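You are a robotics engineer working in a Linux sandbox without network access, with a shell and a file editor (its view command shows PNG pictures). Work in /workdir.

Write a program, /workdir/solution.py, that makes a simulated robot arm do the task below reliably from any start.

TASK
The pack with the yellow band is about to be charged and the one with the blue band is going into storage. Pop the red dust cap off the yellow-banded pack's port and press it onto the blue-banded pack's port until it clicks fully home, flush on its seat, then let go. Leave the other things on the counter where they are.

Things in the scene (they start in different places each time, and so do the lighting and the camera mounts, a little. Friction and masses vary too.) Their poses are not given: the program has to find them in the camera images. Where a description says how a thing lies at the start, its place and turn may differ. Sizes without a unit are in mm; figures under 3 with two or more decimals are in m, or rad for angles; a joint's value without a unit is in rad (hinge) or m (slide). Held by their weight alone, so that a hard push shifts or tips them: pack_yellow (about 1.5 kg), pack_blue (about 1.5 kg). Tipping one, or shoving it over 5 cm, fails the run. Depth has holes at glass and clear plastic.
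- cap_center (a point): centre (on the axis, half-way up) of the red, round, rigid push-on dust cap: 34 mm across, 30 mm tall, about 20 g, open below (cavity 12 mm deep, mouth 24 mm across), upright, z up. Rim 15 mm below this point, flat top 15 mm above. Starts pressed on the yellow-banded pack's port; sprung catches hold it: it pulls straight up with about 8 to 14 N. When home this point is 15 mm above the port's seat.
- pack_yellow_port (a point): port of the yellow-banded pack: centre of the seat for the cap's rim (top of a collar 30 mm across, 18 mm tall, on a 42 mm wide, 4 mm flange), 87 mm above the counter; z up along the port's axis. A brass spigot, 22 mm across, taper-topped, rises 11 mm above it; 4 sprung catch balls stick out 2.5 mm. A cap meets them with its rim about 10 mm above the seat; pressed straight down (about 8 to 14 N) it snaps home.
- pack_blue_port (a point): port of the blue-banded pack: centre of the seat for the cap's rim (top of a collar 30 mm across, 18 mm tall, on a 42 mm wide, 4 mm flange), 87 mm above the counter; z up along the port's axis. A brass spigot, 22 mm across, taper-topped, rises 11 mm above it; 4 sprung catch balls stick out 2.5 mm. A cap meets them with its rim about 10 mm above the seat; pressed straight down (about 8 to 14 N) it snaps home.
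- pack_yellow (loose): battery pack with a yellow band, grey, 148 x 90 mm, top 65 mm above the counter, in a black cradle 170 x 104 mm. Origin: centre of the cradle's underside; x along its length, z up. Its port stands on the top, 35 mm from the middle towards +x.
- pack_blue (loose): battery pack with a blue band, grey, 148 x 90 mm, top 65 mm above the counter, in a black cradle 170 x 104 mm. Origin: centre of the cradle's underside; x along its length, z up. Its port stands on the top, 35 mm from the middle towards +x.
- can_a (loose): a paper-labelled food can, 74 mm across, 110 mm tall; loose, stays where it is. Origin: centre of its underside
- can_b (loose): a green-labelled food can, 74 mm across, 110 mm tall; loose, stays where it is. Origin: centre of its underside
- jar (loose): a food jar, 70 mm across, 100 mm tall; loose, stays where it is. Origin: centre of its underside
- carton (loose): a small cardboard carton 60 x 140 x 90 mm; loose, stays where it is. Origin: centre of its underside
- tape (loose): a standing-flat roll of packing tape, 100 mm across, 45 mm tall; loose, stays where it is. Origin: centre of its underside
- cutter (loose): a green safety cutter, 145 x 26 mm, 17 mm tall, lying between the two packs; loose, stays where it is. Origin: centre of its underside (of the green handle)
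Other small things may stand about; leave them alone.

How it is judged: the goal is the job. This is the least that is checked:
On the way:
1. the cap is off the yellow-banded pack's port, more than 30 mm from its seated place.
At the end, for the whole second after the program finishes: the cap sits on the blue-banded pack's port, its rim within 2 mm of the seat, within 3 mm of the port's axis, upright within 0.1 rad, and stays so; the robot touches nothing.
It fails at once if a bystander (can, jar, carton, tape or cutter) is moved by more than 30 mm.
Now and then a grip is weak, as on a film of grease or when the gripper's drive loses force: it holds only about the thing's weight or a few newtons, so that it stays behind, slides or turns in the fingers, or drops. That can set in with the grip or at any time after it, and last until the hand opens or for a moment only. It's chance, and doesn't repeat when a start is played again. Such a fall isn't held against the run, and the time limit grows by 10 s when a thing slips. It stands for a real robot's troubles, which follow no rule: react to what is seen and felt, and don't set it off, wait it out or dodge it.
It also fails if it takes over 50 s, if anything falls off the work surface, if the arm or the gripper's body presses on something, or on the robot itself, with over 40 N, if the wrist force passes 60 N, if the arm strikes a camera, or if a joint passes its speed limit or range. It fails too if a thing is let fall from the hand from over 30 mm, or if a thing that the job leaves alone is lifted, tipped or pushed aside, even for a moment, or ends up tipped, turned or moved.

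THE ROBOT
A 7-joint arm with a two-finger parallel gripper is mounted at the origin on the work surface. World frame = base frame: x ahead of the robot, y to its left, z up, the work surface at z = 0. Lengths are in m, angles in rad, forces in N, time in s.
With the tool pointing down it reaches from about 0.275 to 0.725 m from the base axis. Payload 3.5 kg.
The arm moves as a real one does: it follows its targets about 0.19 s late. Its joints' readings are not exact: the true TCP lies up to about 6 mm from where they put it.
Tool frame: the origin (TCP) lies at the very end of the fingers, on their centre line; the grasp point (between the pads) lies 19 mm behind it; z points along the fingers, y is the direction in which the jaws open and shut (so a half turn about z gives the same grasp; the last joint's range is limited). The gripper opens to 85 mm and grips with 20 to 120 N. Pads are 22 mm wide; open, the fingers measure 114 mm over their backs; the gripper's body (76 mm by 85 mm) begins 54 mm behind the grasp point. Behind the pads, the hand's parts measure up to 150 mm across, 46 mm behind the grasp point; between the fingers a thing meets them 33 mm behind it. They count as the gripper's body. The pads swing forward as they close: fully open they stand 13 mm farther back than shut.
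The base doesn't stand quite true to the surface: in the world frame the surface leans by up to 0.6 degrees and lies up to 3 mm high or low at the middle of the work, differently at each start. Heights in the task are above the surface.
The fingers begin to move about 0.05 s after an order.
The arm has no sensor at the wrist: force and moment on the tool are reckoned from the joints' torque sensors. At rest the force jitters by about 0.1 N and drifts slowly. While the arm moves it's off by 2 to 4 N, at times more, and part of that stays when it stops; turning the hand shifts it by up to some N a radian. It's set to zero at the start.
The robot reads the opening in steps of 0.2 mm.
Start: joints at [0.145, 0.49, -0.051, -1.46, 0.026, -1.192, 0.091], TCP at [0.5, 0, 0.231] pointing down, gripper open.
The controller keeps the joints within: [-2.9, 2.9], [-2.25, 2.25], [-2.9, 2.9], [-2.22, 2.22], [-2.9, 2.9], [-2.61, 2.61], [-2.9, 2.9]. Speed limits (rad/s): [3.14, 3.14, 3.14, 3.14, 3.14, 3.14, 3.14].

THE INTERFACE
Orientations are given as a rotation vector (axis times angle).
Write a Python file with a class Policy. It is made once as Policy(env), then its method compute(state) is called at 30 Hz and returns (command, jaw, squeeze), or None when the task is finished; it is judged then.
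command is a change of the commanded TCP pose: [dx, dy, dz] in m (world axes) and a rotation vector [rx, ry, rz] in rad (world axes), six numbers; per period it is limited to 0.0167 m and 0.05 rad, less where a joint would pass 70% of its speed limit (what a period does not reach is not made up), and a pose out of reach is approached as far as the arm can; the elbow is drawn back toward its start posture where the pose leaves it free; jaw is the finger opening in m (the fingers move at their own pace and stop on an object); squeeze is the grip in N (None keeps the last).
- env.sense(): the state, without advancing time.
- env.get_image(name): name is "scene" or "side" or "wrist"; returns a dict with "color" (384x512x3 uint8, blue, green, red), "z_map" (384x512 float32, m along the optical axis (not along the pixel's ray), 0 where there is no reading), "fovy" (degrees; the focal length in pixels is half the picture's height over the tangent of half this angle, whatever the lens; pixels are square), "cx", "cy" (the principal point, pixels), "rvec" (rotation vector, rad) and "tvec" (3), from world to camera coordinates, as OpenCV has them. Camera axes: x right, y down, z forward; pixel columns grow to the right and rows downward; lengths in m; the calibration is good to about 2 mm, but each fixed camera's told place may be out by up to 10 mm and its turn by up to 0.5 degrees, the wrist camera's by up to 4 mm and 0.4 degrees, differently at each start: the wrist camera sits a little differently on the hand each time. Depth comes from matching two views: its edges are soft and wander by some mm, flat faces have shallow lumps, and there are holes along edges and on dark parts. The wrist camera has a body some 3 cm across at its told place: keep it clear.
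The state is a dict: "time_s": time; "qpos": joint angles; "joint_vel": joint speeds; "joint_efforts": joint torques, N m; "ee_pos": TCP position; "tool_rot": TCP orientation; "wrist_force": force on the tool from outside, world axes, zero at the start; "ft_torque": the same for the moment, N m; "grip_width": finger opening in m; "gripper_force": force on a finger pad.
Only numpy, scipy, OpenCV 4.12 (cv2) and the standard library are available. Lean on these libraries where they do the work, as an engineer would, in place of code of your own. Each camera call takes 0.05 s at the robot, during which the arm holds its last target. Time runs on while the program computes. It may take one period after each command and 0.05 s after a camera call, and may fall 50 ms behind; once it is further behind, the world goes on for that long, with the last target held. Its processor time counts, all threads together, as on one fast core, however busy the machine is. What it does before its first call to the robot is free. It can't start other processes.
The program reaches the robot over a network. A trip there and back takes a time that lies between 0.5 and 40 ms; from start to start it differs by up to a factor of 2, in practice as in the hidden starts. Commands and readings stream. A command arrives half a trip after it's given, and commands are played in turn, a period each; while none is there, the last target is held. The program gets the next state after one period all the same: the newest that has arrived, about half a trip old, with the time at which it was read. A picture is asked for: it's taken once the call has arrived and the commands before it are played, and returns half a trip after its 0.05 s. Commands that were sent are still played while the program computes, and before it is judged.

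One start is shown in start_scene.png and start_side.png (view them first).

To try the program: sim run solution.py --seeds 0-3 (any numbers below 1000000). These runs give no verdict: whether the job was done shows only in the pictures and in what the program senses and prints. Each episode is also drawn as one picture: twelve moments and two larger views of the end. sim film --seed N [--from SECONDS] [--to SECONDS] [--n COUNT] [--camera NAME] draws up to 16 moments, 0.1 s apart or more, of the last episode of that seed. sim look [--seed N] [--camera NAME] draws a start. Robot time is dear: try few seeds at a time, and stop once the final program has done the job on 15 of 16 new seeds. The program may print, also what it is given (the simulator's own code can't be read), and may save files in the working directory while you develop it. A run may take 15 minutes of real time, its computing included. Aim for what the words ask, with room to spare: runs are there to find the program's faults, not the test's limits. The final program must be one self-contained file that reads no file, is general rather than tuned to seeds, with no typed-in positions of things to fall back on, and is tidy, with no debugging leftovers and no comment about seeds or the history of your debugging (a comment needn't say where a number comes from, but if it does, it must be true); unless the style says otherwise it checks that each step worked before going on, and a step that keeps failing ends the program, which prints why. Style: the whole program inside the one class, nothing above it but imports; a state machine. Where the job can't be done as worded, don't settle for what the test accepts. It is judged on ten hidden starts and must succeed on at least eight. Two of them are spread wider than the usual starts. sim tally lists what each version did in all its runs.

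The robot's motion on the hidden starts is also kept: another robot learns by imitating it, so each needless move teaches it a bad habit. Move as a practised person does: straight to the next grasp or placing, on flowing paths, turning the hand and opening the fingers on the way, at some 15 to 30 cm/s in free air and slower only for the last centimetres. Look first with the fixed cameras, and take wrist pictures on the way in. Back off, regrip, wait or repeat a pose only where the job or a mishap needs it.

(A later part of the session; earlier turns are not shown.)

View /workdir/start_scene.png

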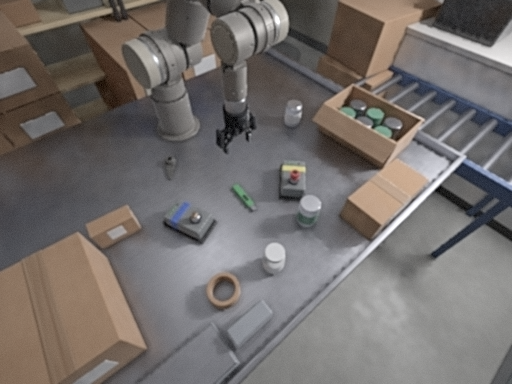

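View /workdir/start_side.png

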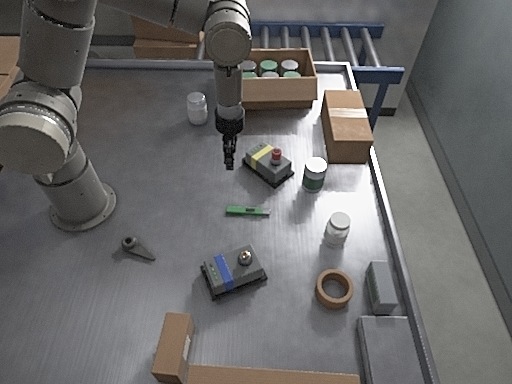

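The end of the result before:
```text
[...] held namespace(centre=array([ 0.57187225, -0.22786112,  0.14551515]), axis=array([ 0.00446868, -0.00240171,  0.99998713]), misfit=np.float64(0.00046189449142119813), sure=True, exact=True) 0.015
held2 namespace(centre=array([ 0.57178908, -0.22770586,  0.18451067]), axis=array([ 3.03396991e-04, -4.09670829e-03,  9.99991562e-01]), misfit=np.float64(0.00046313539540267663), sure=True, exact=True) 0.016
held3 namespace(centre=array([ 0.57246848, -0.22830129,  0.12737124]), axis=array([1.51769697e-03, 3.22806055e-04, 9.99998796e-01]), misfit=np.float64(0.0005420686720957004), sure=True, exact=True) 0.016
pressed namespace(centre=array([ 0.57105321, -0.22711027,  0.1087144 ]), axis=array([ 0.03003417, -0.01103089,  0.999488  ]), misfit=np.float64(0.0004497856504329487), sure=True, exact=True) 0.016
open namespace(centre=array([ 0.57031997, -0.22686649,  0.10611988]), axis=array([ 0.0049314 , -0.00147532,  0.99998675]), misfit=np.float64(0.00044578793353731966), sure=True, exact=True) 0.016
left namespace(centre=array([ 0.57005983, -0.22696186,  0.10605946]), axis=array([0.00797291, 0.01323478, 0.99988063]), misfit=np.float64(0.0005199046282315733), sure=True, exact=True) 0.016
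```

```bash
cd /workdir; rm -f d/run_*; sim run dbg.py --seeds 0-3
```

```text
seed 0: ran (8.16 s)
  peaks (forces smoothed over 0.04 s; joint_speed as a share of its limit): {'wrist_N': 24.46, 'joint_speed': 0.2}
  printed:
      cap approach [603.9  96.9 110.2] [ 0.001 -0.013  1.   ] mis 0.56 True True inhand [ 69.8 -64.3  97.5] gap 0.21
      disc 0.006 67.5 [-2.  -1.3  0. ]
      seat [507.6 -51.   92.7] coarse [502.1 -51.3  93.8] tcp [549.  26. 176.]
      disc 0.011 9.7 [ 0.  -0.1 -0. ]
      cap carry [549.7  25.7 183. ] [-0.008 -0.007  1.   ] mis 0.47 True True inhand [ 0.4 -0.  -7.4] gap None
      cap press [507.8 -51.3 108.4] [ 0.002 -0.011  1.   ] mis 0.47 True True inhand [ 0.3 -0.2 -7.6] gap 0.29
      cap release [507.8 -51.1 108.5] [-0.004 -0.014  1.   ] mis 0.49 True True inhand [-0.3  0.1 38.1] gap 0.43
    The cap is home on the blue-banded pack's port.
    352087 survey@0.0 approach@0.0 descend@0.7 grip@1.8 lift@2.1 carry@2.7 press@3.4 release@5.9 done@6.8
      F descend [-1.5 -1.2 -0.9] [1.4 1.1 0.8]
      F grip [ 0.4  0.2 -1. ] [0.7 1.1 1.1]
      F lift [ -1.1  -1.6 -13. ] [4.2 0.8 5.2]
      F press [-6.5 -1.5 -2.5] [ 0.5  3.9 22.7]
seed 1: ran (9.07 s)
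  peaks (forces smoothed over 0.04 s; joint_speed as a share of its limit): {'wrist_N': 9.73, 'joint_speed': 0.16}
  printed:
      cap approach [ 572.1 -228.7  105.8] [ 0.008 -0.005  1.   ] mis 0.51 True True inhand [22.2 71.7 70.5] gap 0.3
      disc 0.006 66.5 [-1.2  1.2  0. ]
      seat [581.3 233.2  90.4] coarse [583.5 227.2  81.5] tcp [568. 172. 163.]
      cap carry [567.9 172.1 171.3] [ 0.002 -0.008  1.   ] mis 0.46 True True inhand [-0.3 -0.2 -8.2] gap None
      cap press [581.8 233.2 105.8] [ 0.001 -0.004  1.   ] mis 0.47 True True inhand [-0.3 -0.  -8.3] gap 0.5
      cap release [581.8 233.3 105.8] [0.01 0.   1.  ] mis 0.50 True True inhand [-0.5  0.5 37.8] gap 0.47
    The cap is home on the blue-banded pack's port.
    375329 survey@0.0 approach@0.0 descend@1.2 grip@2.3 lift@2.5 carry@3.1 press@5.2 release@6.8 done@7.7
      F descend [-0.7 -0.6 -0.3] [1.1 1.3 1.7]
      F grip [-0.2  0.6 -0.3] [ 0.3  3.3 17.5]
      F lift [-1.7 -0.5 -9.4] [ 2.5  2.2 10.5]
      F press [-1.5 -0.8 -2. ] [2.  2.4 9.6]
seed 2: ran (8.22 s)
  peaks (forces smoothed over 0.04 s; joint_speed as a share of its limit): {'wrist_N': 9.55, 'joint_speed': 0.16}
  printed:
      disc 0.011 9.4 [0.9 0.3 0. ]
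      cap approach [594.8 104.5 104.8] [-0.001 -0.001  1.   ] mis 0.55 True True inhand [ 55.2 -60.1  96.4] gap 0.32
      disc 0.006 58.5 [-1.5 -2.   0. ]
      seat [ 513.4 -276.8   86.8] coarse [ 517.3 -267.5   82.3] tcp [ 516. -208.  164.]
      cap carry [ 515.7 -207.5  172.1] [-0.005  0.002  1.   ] mis 0.44 True True inhand [-0.7 -0.2 -8. ] gap None
      cap press [ 513.7 -276.6  102.1] [-0.009 -0.002  1.   ] mis 0.45 True True inhand [-0.6 -0.2 -8. ] gap 0.3
      cap release [ 513.9 -276.9  102.1] [-0.016 -0.003  1.   ] mis 0.54 True True inhand [-1.  -0.5 38.2] gap 0.3
    The cap is home on the blue-banded pack's port.
    346225 survey@0.0 approach@0.0 descend@0.8 grip@1.8 lift@2.1 carry@2.7 press@4.4 release@6.0 done@6.8
      F descend [-0.7 -1.7 -1.1] [1.3 1.1 2. ]
      F grip [-1.6 -1.1 -0.6] [-0.4 -0.3 16.1]
      F lift [ -1.5  -1.9 -11.4] [ 3.9 -0.   7.5]
      F press [-2.4 -1.3 -0.8] [ 1.9  1.4 10.5]
seed 3: ran (7.81 s)
  peaks (forces smoothed over 0.04 s; joint_speed as a share of its limit): {'wrist_N': 9.05, 'joint_speed': 0.17}
  printed:
      cap approach [ 610.1 -199.5  105.1] [-0.021 -0.005  1.   ] mis 0.55 True True inhand [36.2 68.9 70.4] gap -0.03
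      disc 0.006 93.5 [-1.3  1.5  0. ]
      seat [622.4  45.2  91.2] coarse [625.5  45.6  78.3] tcp [611. -39. 159.]
      disc 0.011 9.6 [-0.1  0.2 -0. ]
      cap carry [610.7 -38.6 166.9] [-0.011 -0.004  1.   ] mis 0.45 True True inhand [-0.4 -0.2 -8. ] gap None
      disc 0.011 9.5 [0.1 0.1 0. ]
      cap press [622.2  45.2 105.8] [-0.016 -0.003  1.   ] mis 0.43 True True inhand [-0.2  0.  -8. ] gap -0.1
      cap release [622.6  45.4 106. ] [-0.016 -0.011  1.   ] mis 0.51 True True inhand [-1.1 -0.2 38.7] gap -0.06
    The cap is home on the blue-banded pack's port.
    346787 survey@0.0 approach@0.0 descend@1.2 grip@2.2 lift@2.5 carry@3.1 press@4.0 release@5.6 done@6.4
      F descend [-1.4 -2.  -2.3] [0.5 0.2 0.1]
      F grip [-0.4 -1.3 -2. ] [-0.  -0.2 16.4]
      F lift [ -1.5  -3.6 -11.4] [ 3.2 -0.1 10.3]
      F press [-2.  -2.1 -3.1] [1.9 1.2 8.3]
seed 0 drawn, picture: /workdir/pics/film_12_0.png
seed 1 drawn, picture: /workdir/pics/film_12_1.png
seed 2 drawn, picture: /workdir/pics/film_12_2.png
seed 3 drawn, picture: /workdir/pics/film_12_3.png
4 run
```

View /workdir/pics/film_12_0.png

```bash
cd /workdir; cat > lg.py <<'E'
import pickle,sys,numpy as np
np.set_printoptions(suppress=True)
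L,I=pickle.load(open('d/run_%s.pkl'%sys.argv[1],'rb'));a,b,k=float(sys.argv[2]),float(sys.argv[3]),int(sys.argv[4])
for st,c,n,j in L[::k]:
    if a<=st['time_s']<=b:print(round(st['time_s'],2),n,(c*1e3).round(1),(st['ee_pos']*1e3).round(1),st['wrist_force'].round(1),round(st['grip_width']*1e3,1),round(st['gripper_force']),st['qpos'].round(2) if len(sys.argv)>5 else '')
E
python3 lg.py 352087 1.5 6.3 2; echo; python3 lg.py 346787 2 5.9 2
```

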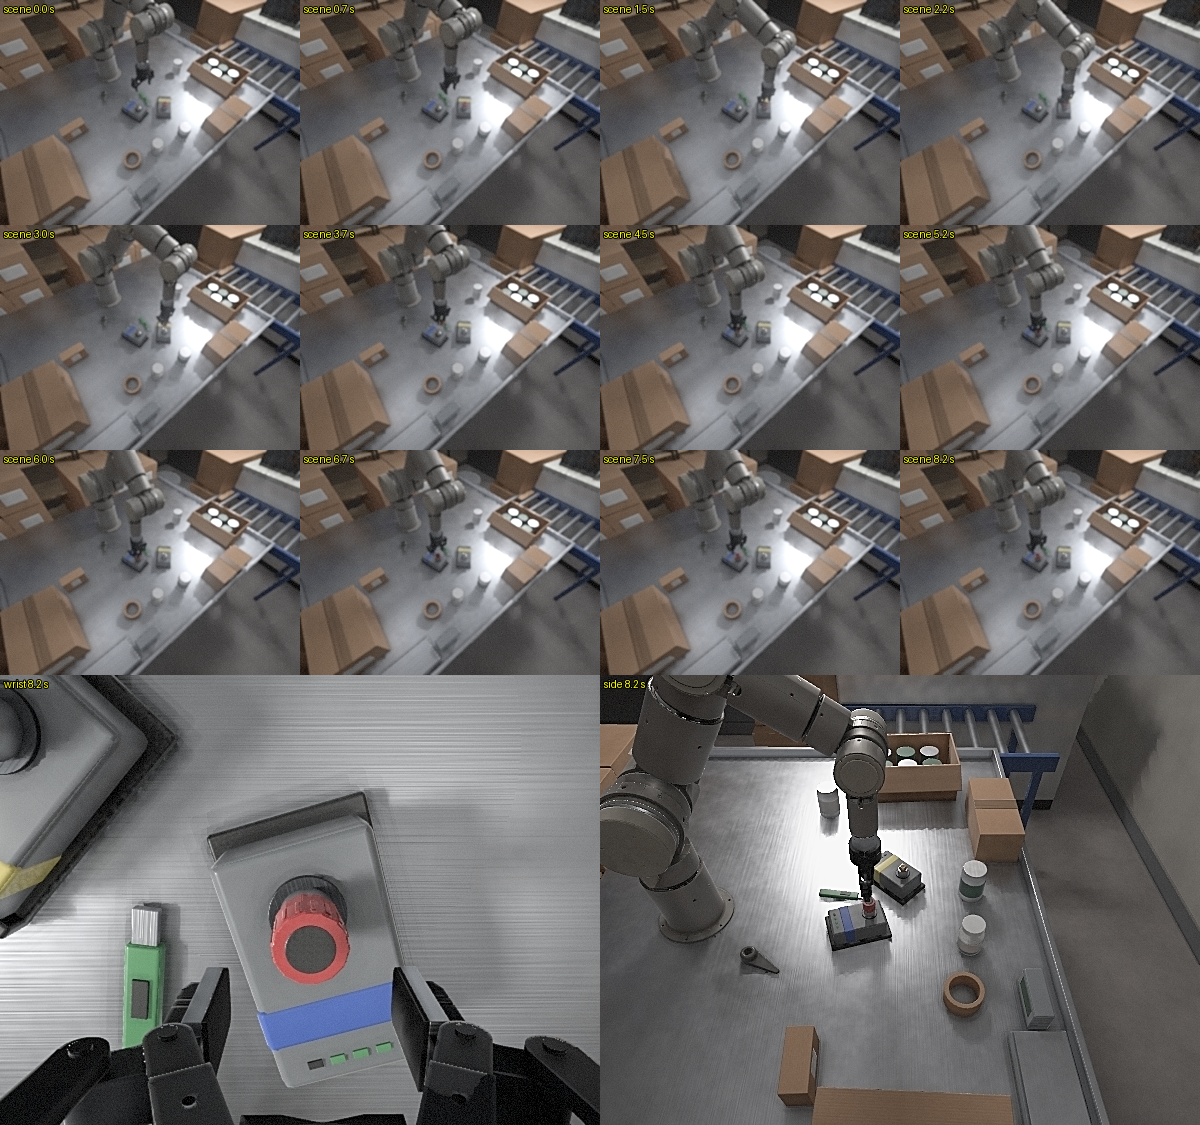

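```text
1.55 descend [603.9  96.9 101.2] [603.6  97.6 112. ] [-0.5  0.5 -0.3] 56.1 0 
1.62 descend [603.9  96.9 101.2] [603.4  97.7 107.2] [-0.   0.5 -0.5] 56.1 0 
1.68 descend [603.9  96.9 101.2] [603.5  97.7 104.5] [ 0.   1.1 -0.8] 56.1 0 
1.75 descend [603.9  96.9 101.2] [603.9  97.5 103.4] [ 0.3  1.1 -0.9] 56.1 0 
1.82 grip [603.9  96.9 101.2] [604.2  97.2 103. ] [ 0.4  0.8 -0.7] 56.1 0 
1.88 grip [603.9  96.9 101.2] [604.3  97.2 102.8] [ 0.4  0.9 -0.7] 56.1 0 
1.95 grip [603.9  96.9 101.2] [604.2  97.2 102.5] [ 0.6  1.1 -1. ] 49.0 0 
2.02 grip [603.9  96.9 101.2] [604.1  97.  102.2] [ 0.5  1.1 -1. ] 39.0 0 
2.08 lift [603.9  96.9 101.6] [604.4  96.6 102.6] [ 2.  -0.3 -1.8] 32.2 50 
2.15 lift [603.9  96.9 103.9] [604.4  96.5 102.4] [-1.1  0.5  5.2] 32.2 50 
2.22 lift [603.9  96.9 108.3] [604.4  96.5 102.4] [-0.4  0.4  4.8] 32.2 50 
2.28 lift [603.9  96.9 114.2] [604.3  96.5 102.5] [-0.   0.7  3.6] 32.2 50 
2.35 lift [603.9  96.9 121.3] [603.2  96.5 102.5] [ 1.8 -0.2 -3.1] 32.2 50 
2.42 lift [603.9  96.9 129.2] [601.2  96.3 103.9] [  1.5  -0.5 -11.9] 32.2 50 
2.48 lift [603.9  96.9 137.5] [600.   96.6 108.3] [-1.  -1.6 -7. ] 32.2 51 
2.55 lift [603.9  96.9 145.8] [602.3  96.9 117. ] [ 0.6  0.  -1.2] 32.2 51 
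2.62 lift [603.9  96.9 153.7] [604.   97.1 125.8] [ 0.7  0.5 -1.2] 32.2 51 
2.68 carry [603.5  96.4 160.8] [604.2  97.1 134. ] [-0.1  0.2 -1.5] 32.2 51 
2.75 carry [600.6  92.7 166.8] [604.1  97.1 141.8] [-0.6 -0.1 -1.5] 32.2 51 
2.82 carry [595.2  85.9 171.1] [604.   97.  149.3] [-0.4  0.2 -1. ] 32.2 51 
2.88 carry [587.8  76.4 173.5] [603.4  96.2 156.3] [ 0.2  0.6 -1. ] 32.2 51 
2.95 carry [578.6  64.9 173.8] [602.2  93.6 162.8] [ 1.3  1.2 -0.1] 32.2 51 
3.02 carry [568.3  51.7 173.8] [598.4  89.  168.1] [ 1.   1.7 -0.7] 32.2 51 
3.08 carry [557.1  37.5 173.8] [591.2  80.6 171.2] [ 1.5  1.7 -1. ] 32.2 51 
3.15 carry [545.5  22.8 173.8] [583.4  70.  173.1] [ 0.4  0.  -1.3] 32.2 51 
3.22 carry [533.9   8.  173.8] [574.3  58.2 174.2] [ 0.2  0.7 -0.1] 32.2 51 
3.28 carry [522.7  -6.2 173.8] [564.2  45.1 174.9] [-0.2  1.2 -0. ] 32.2 51 
3.35 press [512.8 -19.3 173.5] [553.4  31.  175.4] [-0.6  0.2 -0.5] 32.2 51 
3.5 press [506.8 -30.8 171.4] [529.8   0.2 176.4] [-2.2  0.1 -0.2] 32.2 51 
3.57 press [504.4 -40.2 167.6] [523.4  -7.6 176.5] [-1.2  1.  -0.6] 32.2 51 
3.63 press [504.4 -47.  162.4] [518.1 -15.  175.9] [-0.4  0.6 -1.4] 32.2 51 
3.7 press [505.8 -50.6 156.2] [512.9 -24.8 174.3] [-0.9  0.7 -0.8] 32.2 51 
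3.77 press [507.1 -51.  149.5] [509.4 -34.  171.4] [-0.9 -0.1 -0.7] 32.2 51 
3.83 press [507.1 -51.  142.6] [508.2 -41.3 167.5] [-0.8 -0.6  0.2] 32.2 51 
3.9 press [507.1 -51.  135.9] [508.3 -45.9 162. ] [-0.6 -0.6  0.1] 32.2 51 
3.97 press [507.1 -51.  129.7] [508.2 -48.  154.7] [-1.2  0.2 -0.4] 32.2 51 
4.03 press [507.1 -51.  124.5] [507.8 -48.9 147.2] [-1.   1.3  0. ] 32.2 51 
4.1 press [507.1 -51.  120.6] [507.4 -49.5 140.2] [-0.8  0.9 -0.5] 32.2 51 
4.17 press [507.1 -51.  117.7] [507.2 -49.9 133.9] [-0.5  1.1 -0.5] 32.2 51 
4.23 press [507.1 -51.  116.1] [507.1 -50.1 128.6] [ 0.2  0.5 -0.4] 32.2 51 
4.3 press [507.1 -51.  114.3] [507.1 -50.3 124.2] [ 0.5  0.5 -1.3] 32.2 51 
4.37 press [507.1 -51.  112.1] [507.1 -50.5 120.9] [-0.8  0.2 -1.9] 32.2 51 
4.43 press [507.1 -51.  109.8] [507.2 -50.7 118.5] [-0.6  0.6 -1.5] 32.2 51 
4.5 press [507.1 -51.  107.3] [507.4 -50.8 116.3] [-0.3  0.  -0.7] 32.2 51 
4.57 press [507.1 -51.  105. ] [507.5 -51.  114.2] [-0.3  0.1 -0.5] 32.2 51 
4.63 press [507.1 -51.  102.8] [507.4 -51.1 111.8] [-1.   0.2 -0.4] 32.2 51 
4.7 press [507.1 -51.  101. ] [507.3 -51.5 109.6] [-2.1 -0.8  7.1] 32.2 52 
4.77 press [507.1 -51.   99.6] [507.5 -52.  107.8] [-2.8 -0.6  9.3] 32.2 52 
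4.83 press [507.1 -51.   98.9] [507.2 -51.8 105.1] [-1.1 -1.3 -1.9] 32.2 51 
4.9 press [507.1 -51.   98.8] [507.1 -51.6 102.6] [-0.2 -1.  -1.6] 32.2 51 
4.97 press [507.1 -51.   98.8] [507.  -51.3 101.1] [-1.1  0.3 -1.1] 32.2 51 
5.03 press [507.1 -51.   98.8] [507.3 -51.4 100.9] [-3.7  2.7 11.8] 32.2 52 
5.1 press [507.1 -51.   98.8] [507.4 -51.5 100.9] [-4.8  2.7 14.6] 32.2 53 
5.17 press [507.1 -51.   98.8] [507.5 -51.6 100.9] [-5.9  3.4 17.9] 32.2 53 
5.23 press [507.1 -51.   98.8] [507.5 -51.6 100.8] [-6.4  3.7 19.8] 32.2 53 
5.3 press [507.1 -51.   98.8] [507.5 -51.6 100.8] [-6.4  3.6 20.5] 32.2 53 
5.37 press [507.1 -51.   98.8] [507.5 -51.6 100.8] [-6.4  3.8 21. ] 32.2 53 
5.43 press [507.1 -51.   98.8] [507.5 -51.6 100.8] [-6.4  3.8 21.3] 32.2 53 
5.5 press [507.1 -51.   98.8] [507.5 -51.6 100.8] [-6.2  3.8 21.6] 32.2 53 
5.57 press [507.1 -51.   98.8] [507.5 -51.6 100.8] [-6.1  3.8 21.9] 32.2 53 
5.63 press [507.1 -51.   98.8] [507.5 -51.6 100.8] [-6.   3.9 22.1] 32.2 53 
5.7 press [507.1 -51.   98.8] [507.5 -51.6 100.8] [-5.8  3.9 22.2] 32.2 53 
5.77 press [507.1 -51.   98.8] [507.5 -51.6 100.8] [-5.6  3.9 22.4] 32.2 53 
5.83 press [507.1 -51.   98.8] [507.5 -51.6 100.8] [-5.5  3.9 22.5] 32.2 53 
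5.9 release [507.1 -51.   98.8] [507.5 -51.6 100.8] [-5.3  3.9 22.7] 32.2 53 
6.04 release [507.1 -51.   98.8] [507.5 -51.6 100.8] [-5.   3.9 23. ] 32.2 54 
6.11 release [507.1 -51.   98.8] [506.9 -51.6  99.4] [-1.3  0.7 -1.7] 39.4 0 
6.17 release [507.1 -51.  100.9] [506.9 -51.6  99. ] [-0.8  0.3 -0.9] 49.2 0 
6.24 release [507.1 -51.  106.5] [506.9 -51.4  98.9] [-0.8  0.1 -1.4] 55.9 0 

2.0 descend [ 610.1 -199.5   96.1] [ 609.9 -198.3  101.6] [ 0.4 -1.5 -1.7] 56.1 0 
2.07 descend [ 610.1 -199.5   96.1] [ 609.9 -198.6   99.1] [ 0.5 -1.2 -2.3] 56.1 0 
2.13 descend [ 610.1 -199.5   96.1] [ 610.2 -198.9   98.2] [ 0.2 -1.5 -2.1] 56.1 0 
2.2 grip [ 610.1 -199.5   96.1] [ 610.5 -199.2   97.9] [-0.  -1.3 -1.9] 56.1 0 
2.27 grip [ 610.1 -199.5   96.1] [ 610.5 -199.3   97.6] [-0.1 -1.1 -1.7] 56.1 0 
2.33 grip [ 610.1 -199.5   96.1] [ 610.4 -199.4   97.2] [-0.3 -1.1 -1.9] 47.7 0 
2.4 grip [ 610.1 -199.5   96.1] [ 610.3 -199.4   97. ] [-0.3 -1.3 -1.9] 37.7 0 
2.47 lift [ 610.1 -199.5   96.4] [ 610.6 -199.8   97.4] [ 0.6 -1.9 -2.4] 32.2 50 
2.53 lift [ 610.1 -199.5   98.7] [ 610.5 -199.8   97.2] [-0.7 -0.4  4.9] 32.2 50 
2.6 lift [ 610.1 -199.5  103. ] [ 610.5 -199.8   97.1] [-1.2 -0.2  6.4] 32.2 50 
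2.67 lift [ 610.1 -199.5  108.9] [ 610.5 -199.8   97.1] [-1.3 -0.4  6.3] 32.2 50 
2.73 lift [ 610.1 -199.5  115.7] [ 609.7 -199.6   97.3] [ 2.8 -3.6 -4.5] 32.2 50 
2.8 lift [ 610.1 -199.5  123.3] [ 608.  -198.7   98.9] [  2.4  -2.  -11.3] 32.2 50 
2.87 lift [ 610.1 -199.5  131. ] [ 607.  -197.5  103.5] [-1.2 -0.2 -4.3] 32.2 51 
2.93 lift [ 610.1 -199.5  138.6] [ 608.9 -198.8  112.2] [ 0.7 -1.2 -2.1] 32.2 51 
3.0 lift [ 610.1 -199.5  145.5] [ 610.2 -199.9  120.8] [ 0.4 -1.3 -2.4] 32.2 51 
3.07 carry [ 610.1 -199.   151.3] [ 610.4 -199.9  128.6] [ 0.1 -0.5 -2. ] 32.2 51 
3.13 carry [ 610.1 -195.3  155.6] [ 610.3 -199.6  135.7] [ 0.3 -1.6 -1.9] 32.2 51 
3.2 carry [ 610.1 -188.4  157.9] [ 610.3 -199.5  142.2] [ 0.6 -1.2 -1.6] 32.2 51 
3.27 carry [ 610.1 -178.6  158.3] [ 610.3 -198.8  148. ] [ 0.1 -1.8 -1.8] 32.2 51 
3.33 carry [ 610.1 -166.3  158.3] [ 609.9 -197.   152.6] [-1.3 -2.7 -1.8] 32.2 51 
3.4 carry [ 610.1 -152.   158.3] [ 611.1 -191.7  156.2] [-0.7 -3.2 -1.4] 32.2 51 
3.47 carry [ 610.2 -135.9  158.3] [ 611.2 -181.8  157.8] [ 0.1 -2.  -1. ] 32.2 51 
3.53 carry [ 610.2 -118.6  158.3] [ 610.7 -169.4  157.8] [ 0.1 -1.9 -1.1] 32.2 51 
3.6 carry [ 610.2 -100.4  158.3] [ 610.5 -156.1  157.9] [-0.3 -1.2 -1.7] 32.2 51 
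3.67 carry [610.3 -81.7 158.3] [ 610.5 -141.2  158.2] [-1.4 -2.1 -2.1] 32.2 51 
3.73 carry [610.3 -62.8 158.3] [ 610.8 -124.8  158.6] [-0.5 -0.4 -1.4] 32.2 51 
3.8 carry [610.3 -44.3 158.3] [ 610.9 -107.3  158.7] [-0.2 -0.7 -1.6] 32.2 51 
3.87 carry [610.3 -26.5 158.3] [611.  -89.1 158.8] [-0.8 -0.9 -2.1] 32.2 51 
3.93 carry [610.4  -9.8 158.3] [611.1 -70.7 158.9] [ 0.5 -1.4 -1.8] 32.2 51 
4.0 carry [610.4   5.5 158.3] [611.1 -52.3 158.9] [ 1.  -0.8 -1.5] 32.2 51 
4.13 press [611.5  18.8 157.2] [611.  -17.6 159. ] [-0.4 -0.8 -1.2] 32.2 51 
4.2 press [614.1  29.8 154.3] [610.9  -4.4 158.9] [-0.   1.  -1.1] 32.2 51 
4.27 press [617.4  38.  149.9] [610.9   4.  158.9] [ 0.4 -1.2 -1.5] 32.2 51 
4.33 press [620.5  43.2 144.6] [611.3  13.3 158.4] [-2.  -2.1 -1.1] 32.2 51 
4.4 press [622.5  45.  138.7] [613.5  23.  156.3] [-1.9 -1.5 -0.2] 32.2 51 
4.47 press [622.7  45.  132.8] [616.5  31.5 152.2] [-1.2 -0.9 -0. ] 32.2 51 
4.53 press [622.7  45.  127.1] [619.   38.  146.7] [-0.9 -0.7 -0.8] 32.2 51 
4.6 press [622.7  45.  122.2] [620.5  41.4 140.6] [-0.1 -0.5 -0.3] 32.2 51 
4.67 press [622.7  45.  118.4] [622.   42.6 135.2] [-0.5  0.1 -1.3] 32.2 51 
4.73 press [622.7  45.  115.6] [623.3  43.4 130.5] [-0.6 -0.1 -0.7] 32.2 51 
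4.8 press [622.7  45.  114. ] [623.2  44.4 125.6] [-0.8  0.4 -1. ] 32.2 51 
4.87 press [622.7  45.  112.2] [622.8  45.1 121.3] [-0.7  0.7 -0.6] 32.2 51 
4.93 press [622.7  45.  110. ] [622.7  45.3 118.2] [-0.8  0.  -1.2] 32.2 51 
5.0 press [622.7  45.  107.7] [622.9  45.  116. ] [-1.3 -0.2 -1.5] 32.2 51 
5.07 press [622.7  45.  105.2] [623.1  44.9 114.1] [ 0.  -0.4 -1. ] 32.2 51 
5.13 press [622.7  45.  102.9] [623.1  45.  111.8] [ 0.1 -0.4 -1.2] 32.2 51 
5.2 press [622.7  45.  100.7] [623.   45.1 109.4] [-0.1  0.  -1.7] 32.2 51 
5.27 press [622.7  45.   98.9] [622.9  45.1 106.9] [-0.5  0.9  1.7] 32.2 52 
5.33 press [622.7  45.   97.5] [623.4  45.  105.5] [-1.7  1.2  8.3] 32.2 52 
5.4 press [622.7  45.   96.8] [623.4  45.1 103.5] [-1.2  0.5  3.3] 32.2 52 
5.47 press [622.7  45.   96.7] [623.1  45.2 100.5] [ 1.9 -0.  -2.8] 32.2 51 
5.53 press [622.7  45.   96.7] [622.8  45.2  98.7] [ 1.1 -0.2 -2. ] 32.2 51 
5.67 release [622.7  45.   96.7] [622.8  45.   97.9] [-0.7  0.3  4. ] 32.2 52 
5.73 release [622.7  45.   96.7] [623.   45.   97.7] [ 0.9 -0.4 -0.5] 35.9 0 
5.8 release [622.7  45.   97.3] [622.7  45.   97.2] [ 1.2 -0.5 -1. ] 45.5 0 
5.87 release [622.7  45.  101.2] [622.6  45.   97. ] [ 1.2 -0.4 -0.9] 54.9 0
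```

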